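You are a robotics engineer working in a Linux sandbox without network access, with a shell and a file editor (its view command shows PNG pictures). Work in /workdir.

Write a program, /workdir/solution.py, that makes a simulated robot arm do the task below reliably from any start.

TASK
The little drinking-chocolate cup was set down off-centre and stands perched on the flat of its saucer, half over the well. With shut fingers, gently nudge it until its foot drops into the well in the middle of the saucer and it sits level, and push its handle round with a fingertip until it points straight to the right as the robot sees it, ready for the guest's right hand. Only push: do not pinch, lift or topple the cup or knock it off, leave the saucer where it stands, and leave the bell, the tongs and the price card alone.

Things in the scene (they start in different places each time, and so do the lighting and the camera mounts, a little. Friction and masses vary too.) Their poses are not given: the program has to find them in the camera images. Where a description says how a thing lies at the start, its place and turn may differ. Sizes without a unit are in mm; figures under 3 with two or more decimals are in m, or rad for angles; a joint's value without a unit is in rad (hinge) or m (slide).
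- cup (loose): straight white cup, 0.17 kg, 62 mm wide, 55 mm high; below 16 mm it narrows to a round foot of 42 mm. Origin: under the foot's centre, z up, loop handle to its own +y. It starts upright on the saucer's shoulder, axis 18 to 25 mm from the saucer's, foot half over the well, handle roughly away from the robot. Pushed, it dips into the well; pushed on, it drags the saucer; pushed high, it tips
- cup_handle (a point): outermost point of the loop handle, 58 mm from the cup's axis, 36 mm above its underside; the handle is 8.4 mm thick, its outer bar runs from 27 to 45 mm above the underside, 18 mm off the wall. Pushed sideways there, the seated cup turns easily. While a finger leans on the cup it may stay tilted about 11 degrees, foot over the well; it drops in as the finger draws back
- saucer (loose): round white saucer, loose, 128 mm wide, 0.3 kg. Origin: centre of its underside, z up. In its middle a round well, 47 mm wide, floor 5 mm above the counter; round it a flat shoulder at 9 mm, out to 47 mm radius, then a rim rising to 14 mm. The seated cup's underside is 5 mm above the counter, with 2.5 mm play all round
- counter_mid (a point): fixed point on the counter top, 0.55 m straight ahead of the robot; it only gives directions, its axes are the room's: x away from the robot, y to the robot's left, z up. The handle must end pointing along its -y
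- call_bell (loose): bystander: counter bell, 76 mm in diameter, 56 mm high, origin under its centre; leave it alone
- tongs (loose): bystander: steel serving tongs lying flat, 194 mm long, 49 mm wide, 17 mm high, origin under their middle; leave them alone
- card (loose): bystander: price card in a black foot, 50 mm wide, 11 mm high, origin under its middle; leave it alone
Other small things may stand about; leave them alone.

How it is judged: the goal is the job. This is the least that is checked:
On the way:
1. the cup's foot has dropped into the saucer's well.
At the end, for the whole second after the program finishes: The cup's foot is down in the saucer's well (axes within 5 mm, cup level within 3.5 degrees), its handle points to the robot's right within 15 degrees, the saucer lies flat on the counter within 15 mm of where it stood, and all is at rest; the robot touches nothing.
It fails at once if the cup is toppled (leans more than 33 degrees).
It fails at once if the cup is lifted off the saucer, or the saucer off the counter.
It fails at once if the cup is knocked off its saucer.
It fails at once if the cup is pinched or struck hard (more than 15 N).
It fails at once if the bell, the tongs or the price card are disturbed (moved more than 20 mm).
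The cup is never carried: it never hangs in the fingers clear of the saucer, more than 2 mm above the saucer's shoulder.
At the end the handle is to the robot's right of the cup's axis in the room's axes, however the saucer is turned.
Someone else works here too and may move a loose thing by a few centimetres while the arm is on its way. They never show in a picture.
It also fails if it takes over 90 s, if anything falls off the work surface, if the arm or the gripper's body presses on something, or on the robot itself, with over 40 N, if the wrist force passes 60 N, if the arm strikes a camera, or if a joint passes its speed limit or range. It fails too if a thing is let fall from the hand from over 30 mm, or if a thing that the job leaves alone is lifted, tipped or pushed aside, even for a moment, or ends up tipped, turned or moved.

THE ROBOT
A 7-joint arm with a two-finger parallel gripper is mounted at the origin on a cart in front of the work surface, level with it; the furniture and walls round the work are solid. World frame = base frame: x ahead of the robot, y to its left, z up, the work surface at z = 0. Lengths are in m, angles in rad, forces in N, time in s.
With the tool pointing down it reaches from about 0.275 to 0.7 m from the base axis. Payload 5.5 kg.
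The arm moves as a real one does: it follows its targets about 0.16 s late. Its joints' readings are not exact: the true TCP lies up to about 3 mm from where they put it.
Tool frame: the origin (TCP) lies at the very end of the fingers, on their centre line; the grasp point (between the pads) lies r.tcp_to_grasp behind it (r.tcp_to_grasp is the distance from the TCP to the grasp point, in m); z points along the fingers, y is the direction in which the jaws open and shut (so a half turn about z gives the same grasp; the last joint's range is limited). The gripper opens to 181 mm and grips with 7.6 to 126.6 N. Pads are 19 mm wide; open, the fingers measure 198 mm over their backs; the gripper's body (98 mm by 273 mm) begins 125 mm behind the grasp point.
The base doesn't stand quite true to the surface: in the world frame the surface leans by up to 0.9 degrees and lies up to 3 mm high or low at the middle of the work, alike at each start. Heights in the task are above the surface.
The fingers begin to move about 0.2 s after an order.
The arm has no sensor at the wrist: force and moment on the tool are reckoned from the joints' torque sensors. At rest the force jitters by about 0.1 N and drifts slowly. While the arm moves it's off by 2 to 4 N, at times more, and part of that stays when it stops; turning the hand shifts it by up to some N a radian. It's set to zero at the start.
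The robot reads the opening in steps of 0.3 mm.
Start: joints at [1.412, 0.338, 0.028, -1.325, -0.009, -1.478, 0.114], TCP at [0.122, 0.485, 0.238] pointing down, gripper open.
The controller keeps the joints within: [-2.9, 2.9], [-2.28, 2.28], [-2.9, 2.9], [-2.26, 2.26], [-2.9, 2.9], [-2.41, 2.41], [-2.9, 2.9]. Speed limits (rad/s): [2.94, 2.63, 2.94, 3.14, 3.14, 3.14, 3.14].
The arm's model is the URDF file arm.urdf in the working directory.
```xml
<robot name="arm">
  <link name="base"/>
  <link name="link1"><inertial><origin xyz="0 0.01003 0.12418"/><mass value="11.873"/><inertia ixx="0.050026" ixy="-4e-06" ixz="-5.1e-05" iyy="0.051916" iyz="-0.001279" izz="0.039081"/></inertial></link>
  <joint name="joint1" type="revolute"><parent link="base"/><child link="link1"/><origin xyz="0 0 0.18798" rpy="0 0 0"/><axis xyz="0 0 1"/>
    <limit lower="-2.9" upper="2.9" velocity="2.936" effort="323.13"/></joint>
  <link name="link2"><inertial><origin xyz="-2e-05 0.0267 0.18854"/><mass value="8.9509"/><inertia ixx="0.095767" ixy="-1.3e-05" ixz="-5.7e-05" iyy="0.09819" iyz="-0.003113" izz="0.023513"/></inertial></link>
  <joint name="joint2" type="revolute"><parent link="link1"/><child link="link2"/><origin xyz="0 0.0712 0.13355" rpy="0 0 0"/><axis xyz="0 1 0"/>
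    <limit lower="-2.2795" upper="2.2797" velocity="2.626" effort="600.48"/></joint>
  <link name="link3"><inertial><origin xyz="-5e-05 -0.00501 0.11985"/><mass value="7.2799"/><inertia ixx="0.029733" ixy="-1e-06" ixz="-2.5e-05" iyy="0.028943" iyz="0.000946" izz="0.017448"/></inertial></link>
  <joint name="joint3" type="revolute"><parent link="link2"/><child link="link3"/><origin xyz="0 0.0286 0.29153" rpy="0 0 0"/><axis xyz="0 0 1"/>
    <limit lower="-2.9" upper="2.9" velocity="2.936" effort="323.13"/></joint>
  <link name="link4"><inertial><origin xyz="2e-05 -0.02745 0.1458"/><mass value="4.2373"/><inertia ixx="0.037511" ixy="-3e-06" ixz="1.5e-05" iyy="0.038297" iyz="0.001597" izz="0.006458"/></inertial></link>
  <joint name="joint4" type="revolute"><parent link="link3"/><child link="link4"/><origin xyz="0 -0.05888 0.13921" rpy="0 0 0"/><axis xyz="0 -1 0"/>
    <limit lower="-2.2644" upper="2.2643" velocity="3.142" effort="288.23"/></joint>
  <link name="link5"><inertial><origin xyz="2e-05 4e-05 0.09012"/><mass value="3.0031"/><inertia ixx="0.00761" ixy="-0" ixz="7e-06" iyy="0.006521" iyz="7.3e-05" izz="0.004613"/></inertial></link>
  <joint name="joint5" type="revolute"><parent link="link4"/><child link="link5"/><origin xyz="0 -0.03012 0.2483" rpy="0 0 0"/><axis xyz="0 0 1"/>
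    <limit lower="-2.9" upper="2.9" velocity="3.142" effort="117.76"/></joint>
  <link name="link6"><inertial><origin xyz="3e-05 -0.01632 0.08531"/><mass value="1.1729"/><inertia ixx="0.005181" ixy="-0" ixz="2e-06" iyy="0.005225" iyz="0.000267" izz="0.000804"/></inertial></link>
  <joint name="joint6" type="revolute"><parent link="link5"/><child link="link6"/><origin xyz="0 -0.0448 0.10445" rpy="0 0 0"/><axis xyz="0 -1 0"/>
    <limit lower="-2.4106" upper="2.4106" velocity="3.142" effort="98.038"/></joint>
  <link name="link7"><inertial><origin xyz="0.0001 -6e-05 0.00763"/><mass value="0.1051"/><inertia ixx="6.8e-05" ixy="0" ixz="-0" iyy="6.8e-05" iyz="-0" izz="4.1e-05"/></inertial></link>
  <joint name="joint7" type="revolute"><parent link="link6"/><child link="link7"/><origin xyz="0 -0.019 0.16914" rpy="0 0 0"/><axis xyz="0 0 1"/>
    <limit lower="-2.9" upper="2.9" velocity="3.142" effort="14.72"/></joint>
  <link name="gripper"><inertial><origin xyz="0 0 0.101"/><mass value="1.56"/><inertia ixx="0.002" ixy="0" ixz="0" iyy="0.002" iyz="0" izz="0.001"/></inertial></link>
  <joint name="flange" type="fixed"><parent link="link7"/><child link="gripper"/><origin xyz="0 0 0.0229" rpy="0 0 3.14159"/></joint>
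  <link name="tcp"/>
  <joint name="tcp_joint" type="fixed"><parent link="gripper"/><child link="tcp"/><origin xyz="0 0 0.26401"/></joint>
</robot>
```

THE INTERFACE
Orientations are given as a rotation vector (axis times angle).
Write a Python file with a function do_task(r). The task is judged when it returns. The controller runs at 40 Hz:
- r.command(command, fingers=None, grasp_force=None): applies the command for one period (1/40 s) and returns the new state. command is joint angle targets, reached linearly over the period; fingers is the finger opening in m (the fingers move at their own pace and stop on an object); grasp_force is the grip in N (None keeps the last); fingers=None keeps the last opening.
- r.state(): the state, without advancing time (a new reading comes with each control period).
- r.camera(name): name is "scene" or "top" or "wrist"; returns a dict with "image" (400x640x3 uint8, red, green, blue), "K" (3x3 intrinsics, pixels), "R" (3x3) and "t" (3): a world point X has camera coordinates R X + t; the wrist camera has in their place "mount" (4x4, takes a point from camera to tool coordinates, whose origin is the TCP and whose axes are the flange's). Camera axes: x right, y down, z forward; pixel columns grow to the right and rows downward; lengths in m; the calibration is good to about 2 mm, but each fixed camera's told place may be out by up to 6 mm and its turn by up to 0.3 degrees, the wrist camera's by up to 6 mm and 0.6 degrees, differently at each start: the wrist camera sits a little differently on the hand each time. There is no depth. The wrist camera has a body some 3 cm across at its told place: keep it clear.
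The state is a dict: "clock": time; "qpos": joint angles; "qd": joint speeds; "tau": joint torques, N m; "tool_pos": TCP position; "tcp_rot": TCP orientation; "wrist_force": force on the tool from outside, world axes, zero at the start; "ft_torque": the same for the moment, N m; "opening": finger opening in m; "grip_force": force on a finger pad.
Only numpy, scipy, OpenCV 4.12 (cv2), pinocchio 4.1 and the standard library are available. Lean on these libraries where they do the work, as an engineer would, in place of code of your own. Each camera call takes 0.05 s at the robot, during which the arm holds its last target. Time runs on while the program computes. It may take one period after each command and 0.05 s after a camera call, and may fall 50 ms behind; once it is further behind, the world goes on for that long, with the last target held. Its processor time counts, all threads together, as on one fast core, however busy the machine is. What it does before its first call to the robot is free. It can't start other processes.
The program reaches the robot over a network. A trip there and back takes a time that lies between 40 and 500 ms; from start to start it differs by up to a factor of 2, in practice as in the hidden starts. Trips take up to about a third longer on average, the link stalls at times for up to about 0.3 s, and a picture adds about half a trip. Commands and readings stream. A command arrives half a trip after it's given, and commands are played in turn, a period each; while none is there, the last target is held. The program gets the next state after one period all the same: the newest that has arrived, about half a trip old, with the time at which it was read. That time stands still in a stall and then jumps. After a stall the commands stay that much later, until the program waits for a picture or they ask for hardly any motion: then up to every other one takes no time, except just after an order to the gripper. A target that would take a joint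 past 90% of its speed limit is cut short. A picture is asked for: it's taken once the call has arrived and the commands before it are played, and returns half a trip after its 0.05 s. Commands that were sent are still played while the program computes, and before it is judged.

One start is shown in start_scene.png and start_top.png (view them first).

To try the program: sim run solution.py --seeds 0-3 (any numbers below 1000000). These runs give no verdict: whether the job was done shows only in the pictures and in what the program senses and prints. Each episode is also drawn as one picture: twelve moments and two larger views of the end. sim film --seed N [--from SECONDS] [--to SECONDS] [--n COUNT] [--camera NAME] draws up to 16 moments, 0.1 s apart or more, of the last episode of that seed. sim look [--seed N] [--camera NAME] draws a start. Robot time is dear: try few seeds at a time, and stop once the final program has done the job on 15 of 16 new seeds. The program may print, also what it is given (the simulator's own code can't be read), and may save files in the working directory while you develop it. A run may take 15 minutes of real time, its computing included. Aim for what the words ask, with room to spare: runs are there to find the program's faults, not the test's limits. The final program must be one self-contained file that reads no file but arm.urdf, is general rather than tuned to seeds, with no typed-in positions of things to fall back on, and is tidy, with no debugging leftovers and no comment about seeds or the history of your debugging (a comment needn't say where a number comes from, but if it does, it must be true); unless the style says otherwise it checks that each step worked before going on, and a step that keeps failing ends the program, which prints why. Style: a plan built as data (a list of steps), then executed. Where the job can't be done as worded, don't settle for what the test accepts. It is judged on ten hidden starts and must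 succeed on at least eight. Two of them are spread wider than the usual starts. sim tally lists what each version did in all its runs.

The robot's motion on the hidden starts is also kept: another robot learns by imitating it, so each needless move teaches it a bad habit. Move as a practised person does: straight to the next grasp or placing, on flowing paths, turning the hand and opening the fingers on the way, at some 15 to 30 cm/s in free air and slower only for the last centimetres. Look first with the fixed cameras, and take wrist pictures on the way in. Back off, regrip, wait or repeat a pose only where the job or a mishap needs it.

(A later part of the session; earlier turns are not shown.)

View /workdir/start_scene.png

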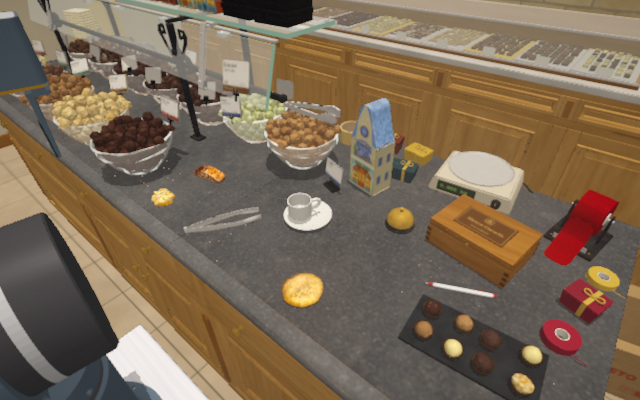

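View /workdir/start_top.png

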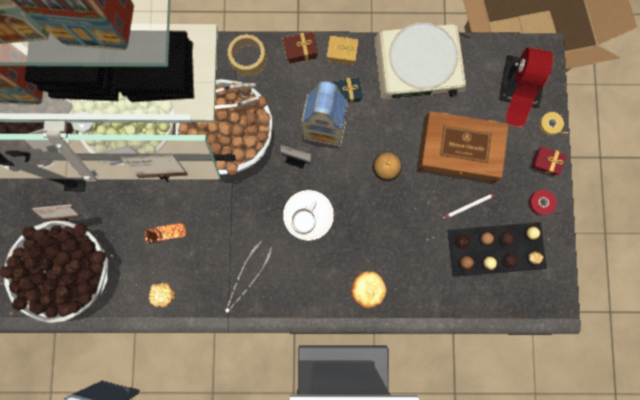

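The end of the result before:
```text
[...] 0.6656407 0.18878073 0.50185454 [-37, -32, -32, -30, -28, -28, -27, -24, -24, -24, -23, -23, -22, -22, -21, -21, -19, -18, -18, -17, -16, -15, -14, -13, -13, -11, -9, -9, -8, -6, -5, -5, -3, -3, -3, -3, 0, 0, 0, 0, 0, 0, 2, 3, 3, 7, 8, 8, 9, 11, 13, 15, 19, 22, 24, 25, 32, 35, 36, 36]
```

```bash
cd /workdir; sim run solution.py --seeds 5000-5007 | grep -v -e "done$" -e "printed:" | sed 's/(forces smoothed.*limit)//'
cat > dev/ends.py <<'E'
import cv2,glob,sys,numpy as np
t=[]
for s in range(int(sys.argv[1]),int(sys.argv[1])+8):
    im=cv2.imread(glob.glob(f'pics/film_*_{s}.png')[0]);z=lambda a:cv2.resize(a,(450,375),interpolation=cv2.INTER_CUBIC)
    t.append(np.hstack([cv2.putText(im[675:1050,75:525].copy(),str(s),(5,25),0,.8,(0,255,0),2),z(im[745:1020,730:1060])]))
cv2.imwrite('a.png',np.vstack([np.hstack(t[i:i+2]) for i in range(0,8,2)]))
E
python dev/ends.py 5000
```

View /workdir/a.png

```text
seed 5000: ran (12.75 s, 0.18 s of it while the program computed)
  peaks : {'wrist_N': 2.45, 'joint_speed': 0.35}
    get a close view of the cup: cup 23.1 mm off centre, tilted 1.7 deg, handle +49 deg from right, saucer moved 0.0 mm
    nudge the cup into the well: cup 3.0 mm off centre, tilted 2.2 deg, handle +48 deg from right, saucer moved 1.4 mm
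    turn the handle to the right: cup 2.1 mm off centre, tilted 1.1 deg, handle -1 deg from right, saucer moved 1.0 mm
    Done: the cup sits in the well with its handle to the right.
seed 5001: ran (12.97 s, 0.16 s of it while the program computed)
  peaks : {'wrist_N': 2.39, 'joint_speed': 0.32}
    get a close view of the cup: cup 20.0 mm off centre, tilted 0.8 deg, handle +88 deg from right, saucer moved 0.0 mm
    nudge the cup into the well: cup 2.5 mm off centre, tilted 0.8 deg, handle +89 deg from right, saucer moved 1.6 mm
    turn the handle to the right: cup 1.8 mm off centre, tilted 0.8 deg, handle +1 deg from right, saucer moved 1.0 mm
    Done: the cup sits in the well with its handle to the right.
seed 5002: ran (12.41 s, 0.17 s of it while the program computed)
  peaks : {'wrist_N': 2.43, 'joint_speed': 0.26}
    get a close view of the cup: cup 22.5 mm off centre, tilted 0.8 deg, handle +66 deg from right, saucer moved 0.0 mm
    nudge the cup into the well: cup 1.8 mm off centre, tilted 0.0 deg, handle +66 deg from right, saucer moved 2.4 mm
    turn the handle to the right: cup 1.6 mm off centre, tilted 1.1 deg, handle +1 deg from right, saucer moved 1.6 mm
    Done: the cup sits in the well with its handle to the right.
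seed 5003: ran (12.63 s, 0.16 s of it while the program computed)
  peaks : {'wrist_N': 2.29, 'joint_speed': 0.33}
    get a close view of the cup: cup 22.1 mm off centre, tilted 0.8 deg, handle +83 deg from right, saucer moved 0.0 mm
    nudge the cup into the well: cup 2.1 mm off centre, tilted 0.8 deg, handle +80 deg from right, saucer moved 0.8 mm
    turn the handle to the right: cup 1.8 mm off centre, tilted 0.8 deg, handle +0 deg from right, saucer moved 0.8 mm
    Done: the cup sits in the well with its handle to the right.
seed 5004: ran (13.4 s, 0.19 s of it while the program computed)
  peaks : {'wrist_N': 2.46, 'joint_speed': 0.29}
    get a close view of the cup: cup 22.9 mm off centre, tilted 1.1 deg, handle +96 deg from right, saucer moved 0.0 mm
    nudge the cup into the well: cup 2.5 mm off centre, tilted 1.6 deg, handle +98 deg from right, saucer moved 2.1 mm
    turn the handle to the right: cup 1.6 mm off centre, tilted 0.8 deg, handle -1 deg from right, saucer moved 1.7 mm
    Done: the cup sits in the well with its handle to the right.
seed 5005: ran (12.77 s, 0.15 s of it while the program computed)
  peaks : {'wrist_N': 2.48, 'joint_speed': 0.29}
    get a close view of the cup: cup 19.5 mm off centre, tilted 0.8 deg, handle +82 deg from right, saucer moved 0.0 mm
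    nudge the cup into the well: cup 2.2 mm off centre, tilted 0.8 deg, handle +83 deg from right, saucer moved 1.9 mm
    turn the handle to the right: cup 2.1 mm off centre, tilted 0.0 deg, handle +0 deg from right, saucer moved 1.8 mm
    Done: the cup sits in the well with its handle to the right.
seed 5006: ran (12.72 s, 0.16 s of it while the program computed)
  peaks : {'wrist_N': 2.31, 'joint_speed': 0.3}
    get a close view of the cup: cup 21.7 mm off centre, tilted 1.1 deg, handle +71 deg from right, saucer moved 0.0 mm
    nudge the cup into the well: cup 2.1 mm off centre, tilted 1.1 deg, handle +68 deg from right, saucer moved 1.8 mm
    turn the handle to the right: cup 2.5 mm off centre, tilted 1.7 deg, handle +1 deg from right, saucer moved 1.1 mm
    Done: the cup sits in the well with its handle to the right.
seed 5007: ran (13.6 s, 0.17 s of it while the program computed)
  peaks : {'wrist_N': 2.55, 'joint_speed': 0.32}
    get a close view of the cup: cup 23.7 mm off centre, tilted 0.8 deg, handle +105 deg from right, saucer moved 0.0 mm
    nudge the cup into the well: cup 1.1 mm off centre, tilted 1.1 deg, handle +108 deg from right, saucer moved 2.0 mm
    turn the handle to the right: cup 2.1 mm off centre, tilted 0.8 deg, handle -1 deg from right, saucer moved 1.3 mm
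    Done: the cup sits in the well with its handle to the right.
seed 5000 drawn, picture: /workdir/pics/film_36_5000.png
seed 5001 drawn, picture: /workdir/pics/film_36_5001.png
seed 5002 drawn, picture: /workdir/pics/film_36_5002.png
seed 5003 drawn, picture: /workdir/pics/film_36_5003.png
seed 5004 drawn, picture: /workdir/pics/film_36_5004.png
seed 5005 drawn, picture: /workdir/pics/film_36_5005.png
seed 5006 drawn, picture: /workdir/pics/film_36_5006.png
seed 5007 drawn, picture: /workdir/pics/film_36_5007.png
8 run
```

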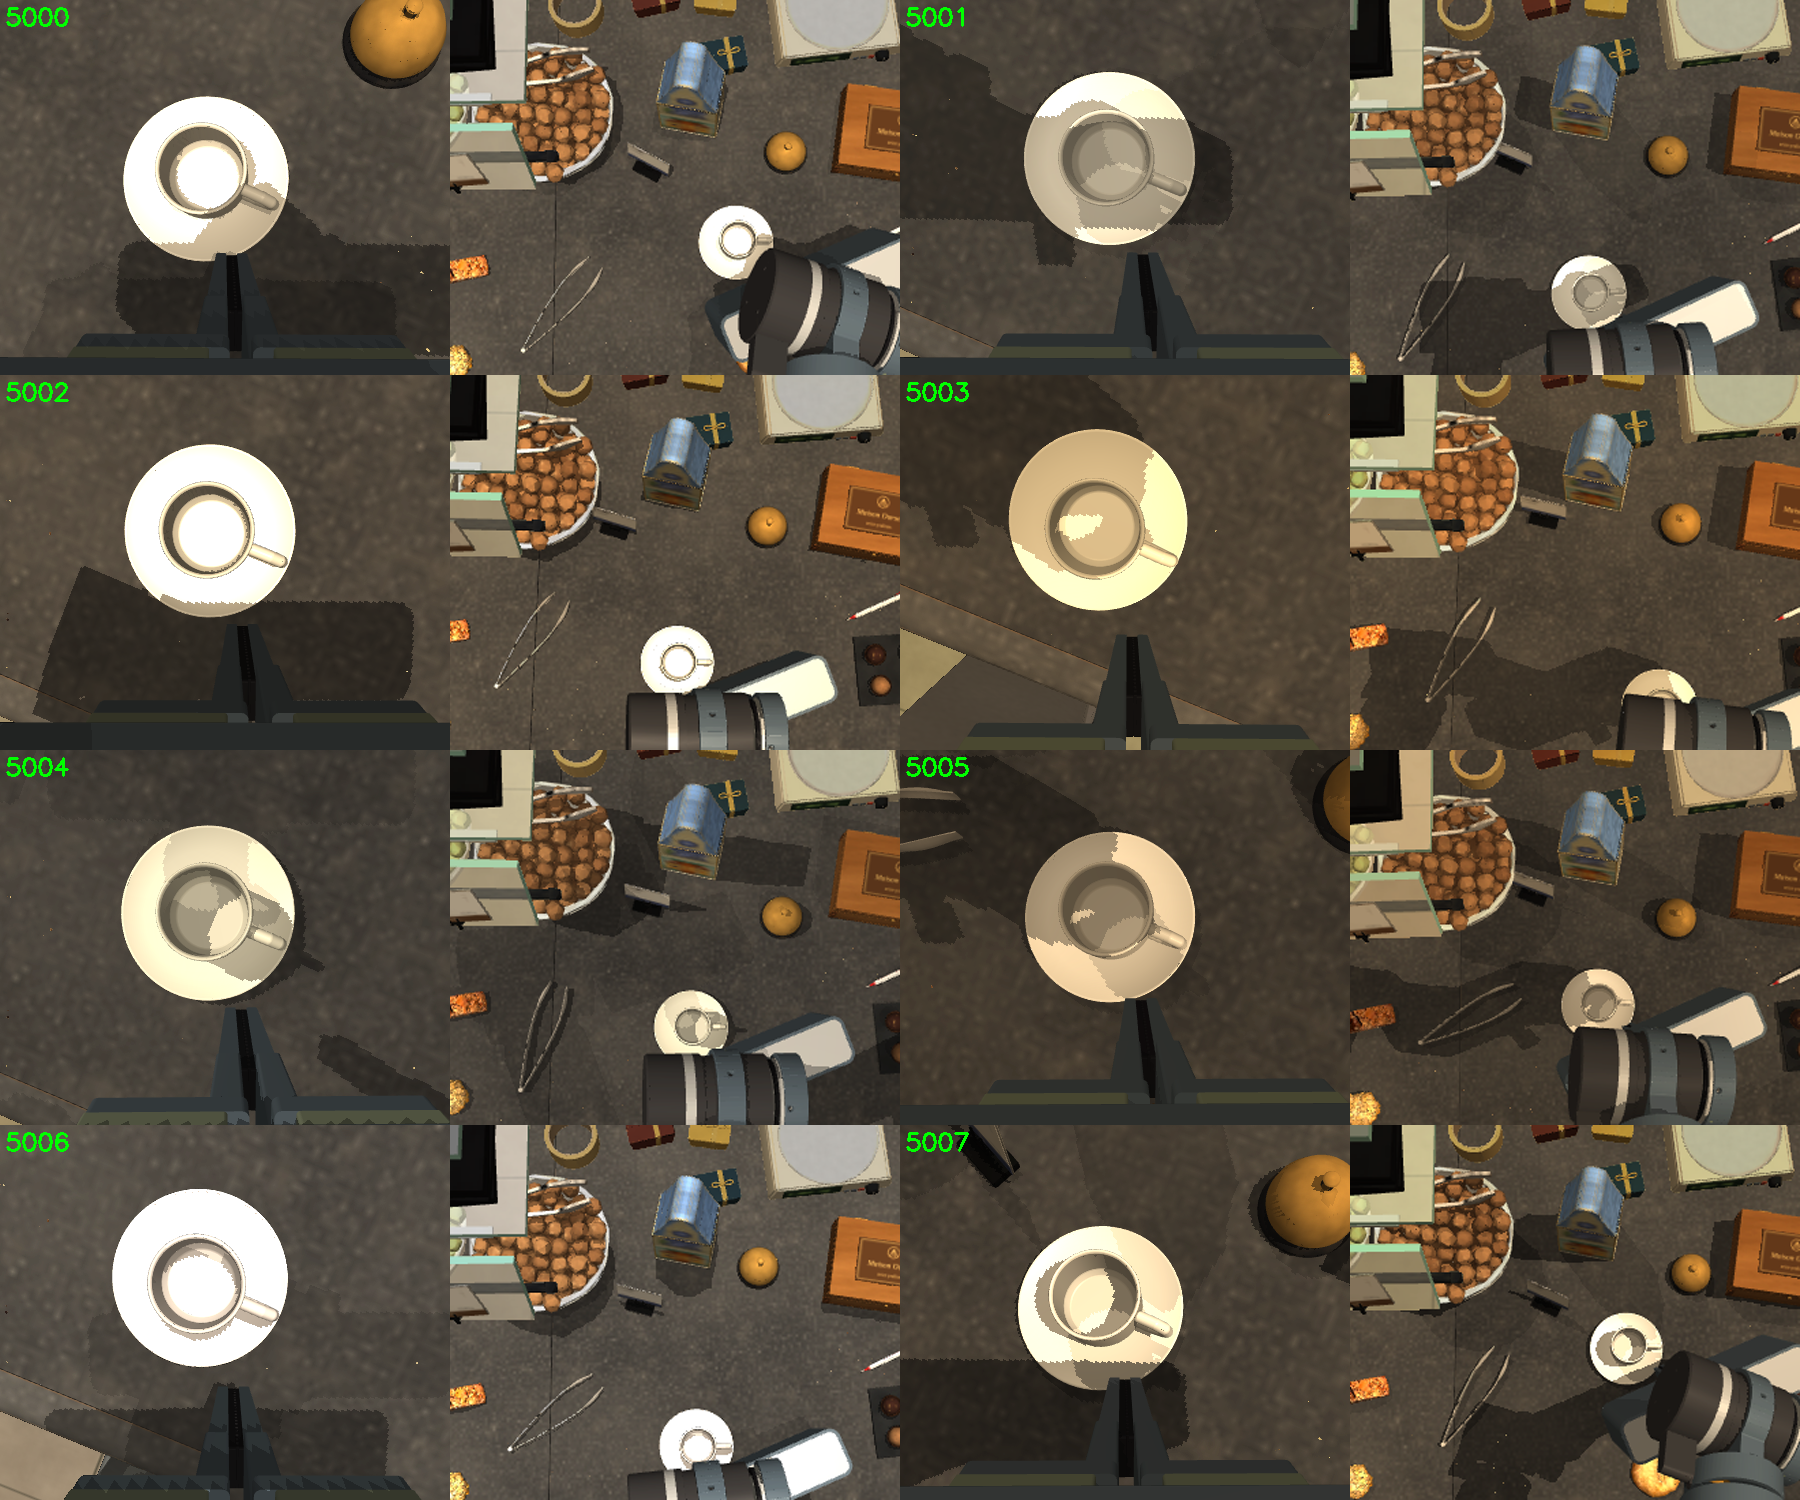

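```bash
cd /workdir; sim run solution.py --seeds 5008-5015 | grep -v -e "done$" -e "printed:" -e drawn | sed 's/(forces smoothed.*limit)//'; python dev/ends.py 5008
python - <<'E'
import cv2,glob,numpy as np
t=[]
for s in range(5000,5016):
    im=cv2.imread(glob.glob(f'pics/film_*_{s}.png')[0]);a=cv2.cvtColor(im[:225,:300],6);b=cv2.cvtColor(im[450:675,900:1200],6)
    t.append(cv2.putText(cv2.resize(np.dstack([b,b,a])[65:185,55:215],None,fx=3,fy=3,interpolation=cv2.INTER_CUBIC),str(s),(5,25),0,.8,(0,255,0),2))
cv2.imwrite('b.png',cv2.convertScaleAbs(np.vstack([np.hstack(t[i:i+4]) for i in range(0,16,4)]),alpha=1.5))
E
sim tally solution.py
```

View /workdir/a.png

View /workdir/b.png

```text
seed 5008: ran (13.15 s, 0.16 s of it while the program computed)
  peaks : {'wrist_N': 2.52, 'joint_speed': 0.31}
    get a close view of the cup: cup 23.8 mm off centre, tilted 0.8 deg, handle +93 deg from right, saucer moved 0.0 mm
    nudge the cup into the well: cup 1.0 mm off centre, tilted 1.1 deg, handle +95 deg from right, saucer moved 1.6 mm
    turn the handle to the right: cup 1.6 mm off centre, tilted 0.0 deg, handle +0 deg from right, saucer moved 1.5 mm
    Done: the cup sits in the well with its handle to the right.
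seed 5009: ran (12.55 s, 0.16 s of it while the program computed)
  peaks : {'wrist_N': 2.42, 'joint_speed': 0.27}
    get a close view of the cup: cup 22.5 mm off centre, tilted 0.0 deg, handle +89 deg from right, saucer moved 0.0 mm
    nudge the cup into the well: cup 2.1 mm off centre, tilted 0.0 deg, handle +91 deg from right, saucer moved 2.8 mm
    turn the handle to the right: cup 3.2 mm off centre, tilted 1.7 deg, handle -1 deg from right, saucer moved 1.5 mm
    Done: the cup sits in the well with its handle to the right.
seed 5010: ran (12.72 s, 0.15 s of it while the program computed)
  peaks : {'wrist_N': 2.34, 'joint_speed': 0.29}
    get a close view of the cup: cup 21.7 mm off centre, tilted 1.1 deg, handle +62 deg from right, saucer moved 0.0 mm
    nudge the cup into the well: cup 2.2 mm off centre, tilted 0.0 deg, handle +61 deg from right, saucer moved 1.1 mm
    turn the handle to the right: cup 1.8 mm off centre, tilted 0.0 deg, handle +1 deg from right, saucer moved 0.7 mm
    Done: the cup sits in the well with its handle to the right.
seed 5011: ran (12.4 s, 0.17 s of it while the program computed)
  peaks : {'wrist_N': 2.34, 'joint_speed': 0.26}
    get a close view of the cup: cup 19.2 mm off centre, tilted 0.0 deg, handle +76 deg from right, saucer moved 0.0 mm
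    nudge the cup into the well: cup 2.1 mm off centre, tilted 0.8 deg, handle +76 deg from right, saucer moved 1.2 mm
    turn the handle to the right: cup 2.2 mm off centre, tilted 1.1 deg, handle +1 deg from right, saucer moved 0.7 mm
    Done: the cup sits in the well with its handle to the right.
seed 5012: ran (12.87 s, 0.16 s of it while the program computed)
  peaks : {'wrist_N': 2.54, 'joint_speed': 0.3}
    get a close view of the cup: cup 21.8 mm off centre, tilted 1.1 deg, handle +89 deg from right, saucer moved 0.0 mm
    nudge the cup into the well: cup 0.0 mm off centre, tilted 1.1 deg, handle +90 deg from right, saucer moved 1.9 mm
    turn the handle to the right: cup 2.1 mm off centre, tilted 1.7 deg, handle -1 deg from right, saucer moved 3.8 mm
    Done: the cup sits in the well with its handle to the right.
seed 5013: ran (13.03 s, 0.16 s of it while the program computed)
  peaks : {'wrist_N': 2.67, 'joint_speed': 0.28}
    get a close view of the cup: cup 22.1 mm off centre, tilted 1.1 deg, handle +63 deg from right, saucer moved 0.0 mm
    nudge the cup into the well: cup 0.7 mm off centre, tilted 1.7 deg, handle +61 deg from right, saucer moved 1.7 mm
    turn the handle to the right: cup 3.2 mm off centre, tilted 1.6 deg, handle +0 deg from right, saucer moved 1.6 mm
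    Done: the cup sits in the well with its handle to the right.
seed 5014: ran (13.34 s, 0.1 s of it while the program computed)
  peaks : {'wrist_N': 2.49, 'joint_speed': 0.31}
    get a close view of the cup: cup 20.5 mm off centre, tilted 1.1 deg, handle +82 deg from right, saucer moved 0.0 mm
    nudge the cup into the well: cup 2.5 mm off centre, tilted 0.8 deg, handle +80 deg from right, saucer moved 1.5 mm
    turn the handle to the right: cup 2.1 mm off centre, tilted 1.1 deg, handle -1 deg from right, saucer moved 1.1 mm
    Done: the cup sits in the well with its handle to the right.
seed 5015: ran (12.98 s, 0.17 s of it while the program computed)
  peaks : {'wrist_N': 2.41, 'joint_speed': 0.32}
    get a close view of the cup: cup 22.3 mm off centre, tilted 0.0 deg, handle +86 deg from right, saucer moved 0.0 mm
    nudge the cup into the well: cup 1.8 mm off centre, tilted 0.0 deg, handle +84 deg from right, saucer moved 3.0 mm
    turn the handle to the right: cup 1.8 mm off centre, tilted 0.8 deg, handle +0 deg from right, saucer moved 2.1 mm
    Done: the cup sits in the well with its handle to the right.
8 run
version 1, dev/grab.py: 8 runs, on seeds 0-7; peak wrist force 0 N, highest fall 0 mm, largest shift of a thing to be left alone 0 mm
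version 2, dev/probe.py: 4 runs, on seeds 0-3; peak wrist force 2 N, highest fall 0 mm, largest shift of a thing to be left alone 0 mm
version 3, dev/rec.py: 12 runs, on seeds 0-3,106,111,115,117,120,136,138,141; peak wrist force 3 N, highest fall 0 mm, largest shift of a thing to be left alone 2 mm
version 4, dev/fault.py: 4 runs, on seeds 0,2-3,122; peak wrist force 2 N, highest fall 0 mm, largest shift of a thing to be left alone 3 mm
version 5, solution.py as it stands: 16 runs, on seeds 5000-5015; peak wrist force 3 N, highest fall 0 mm, largest shift of a thing to be left alone 3 mm
```

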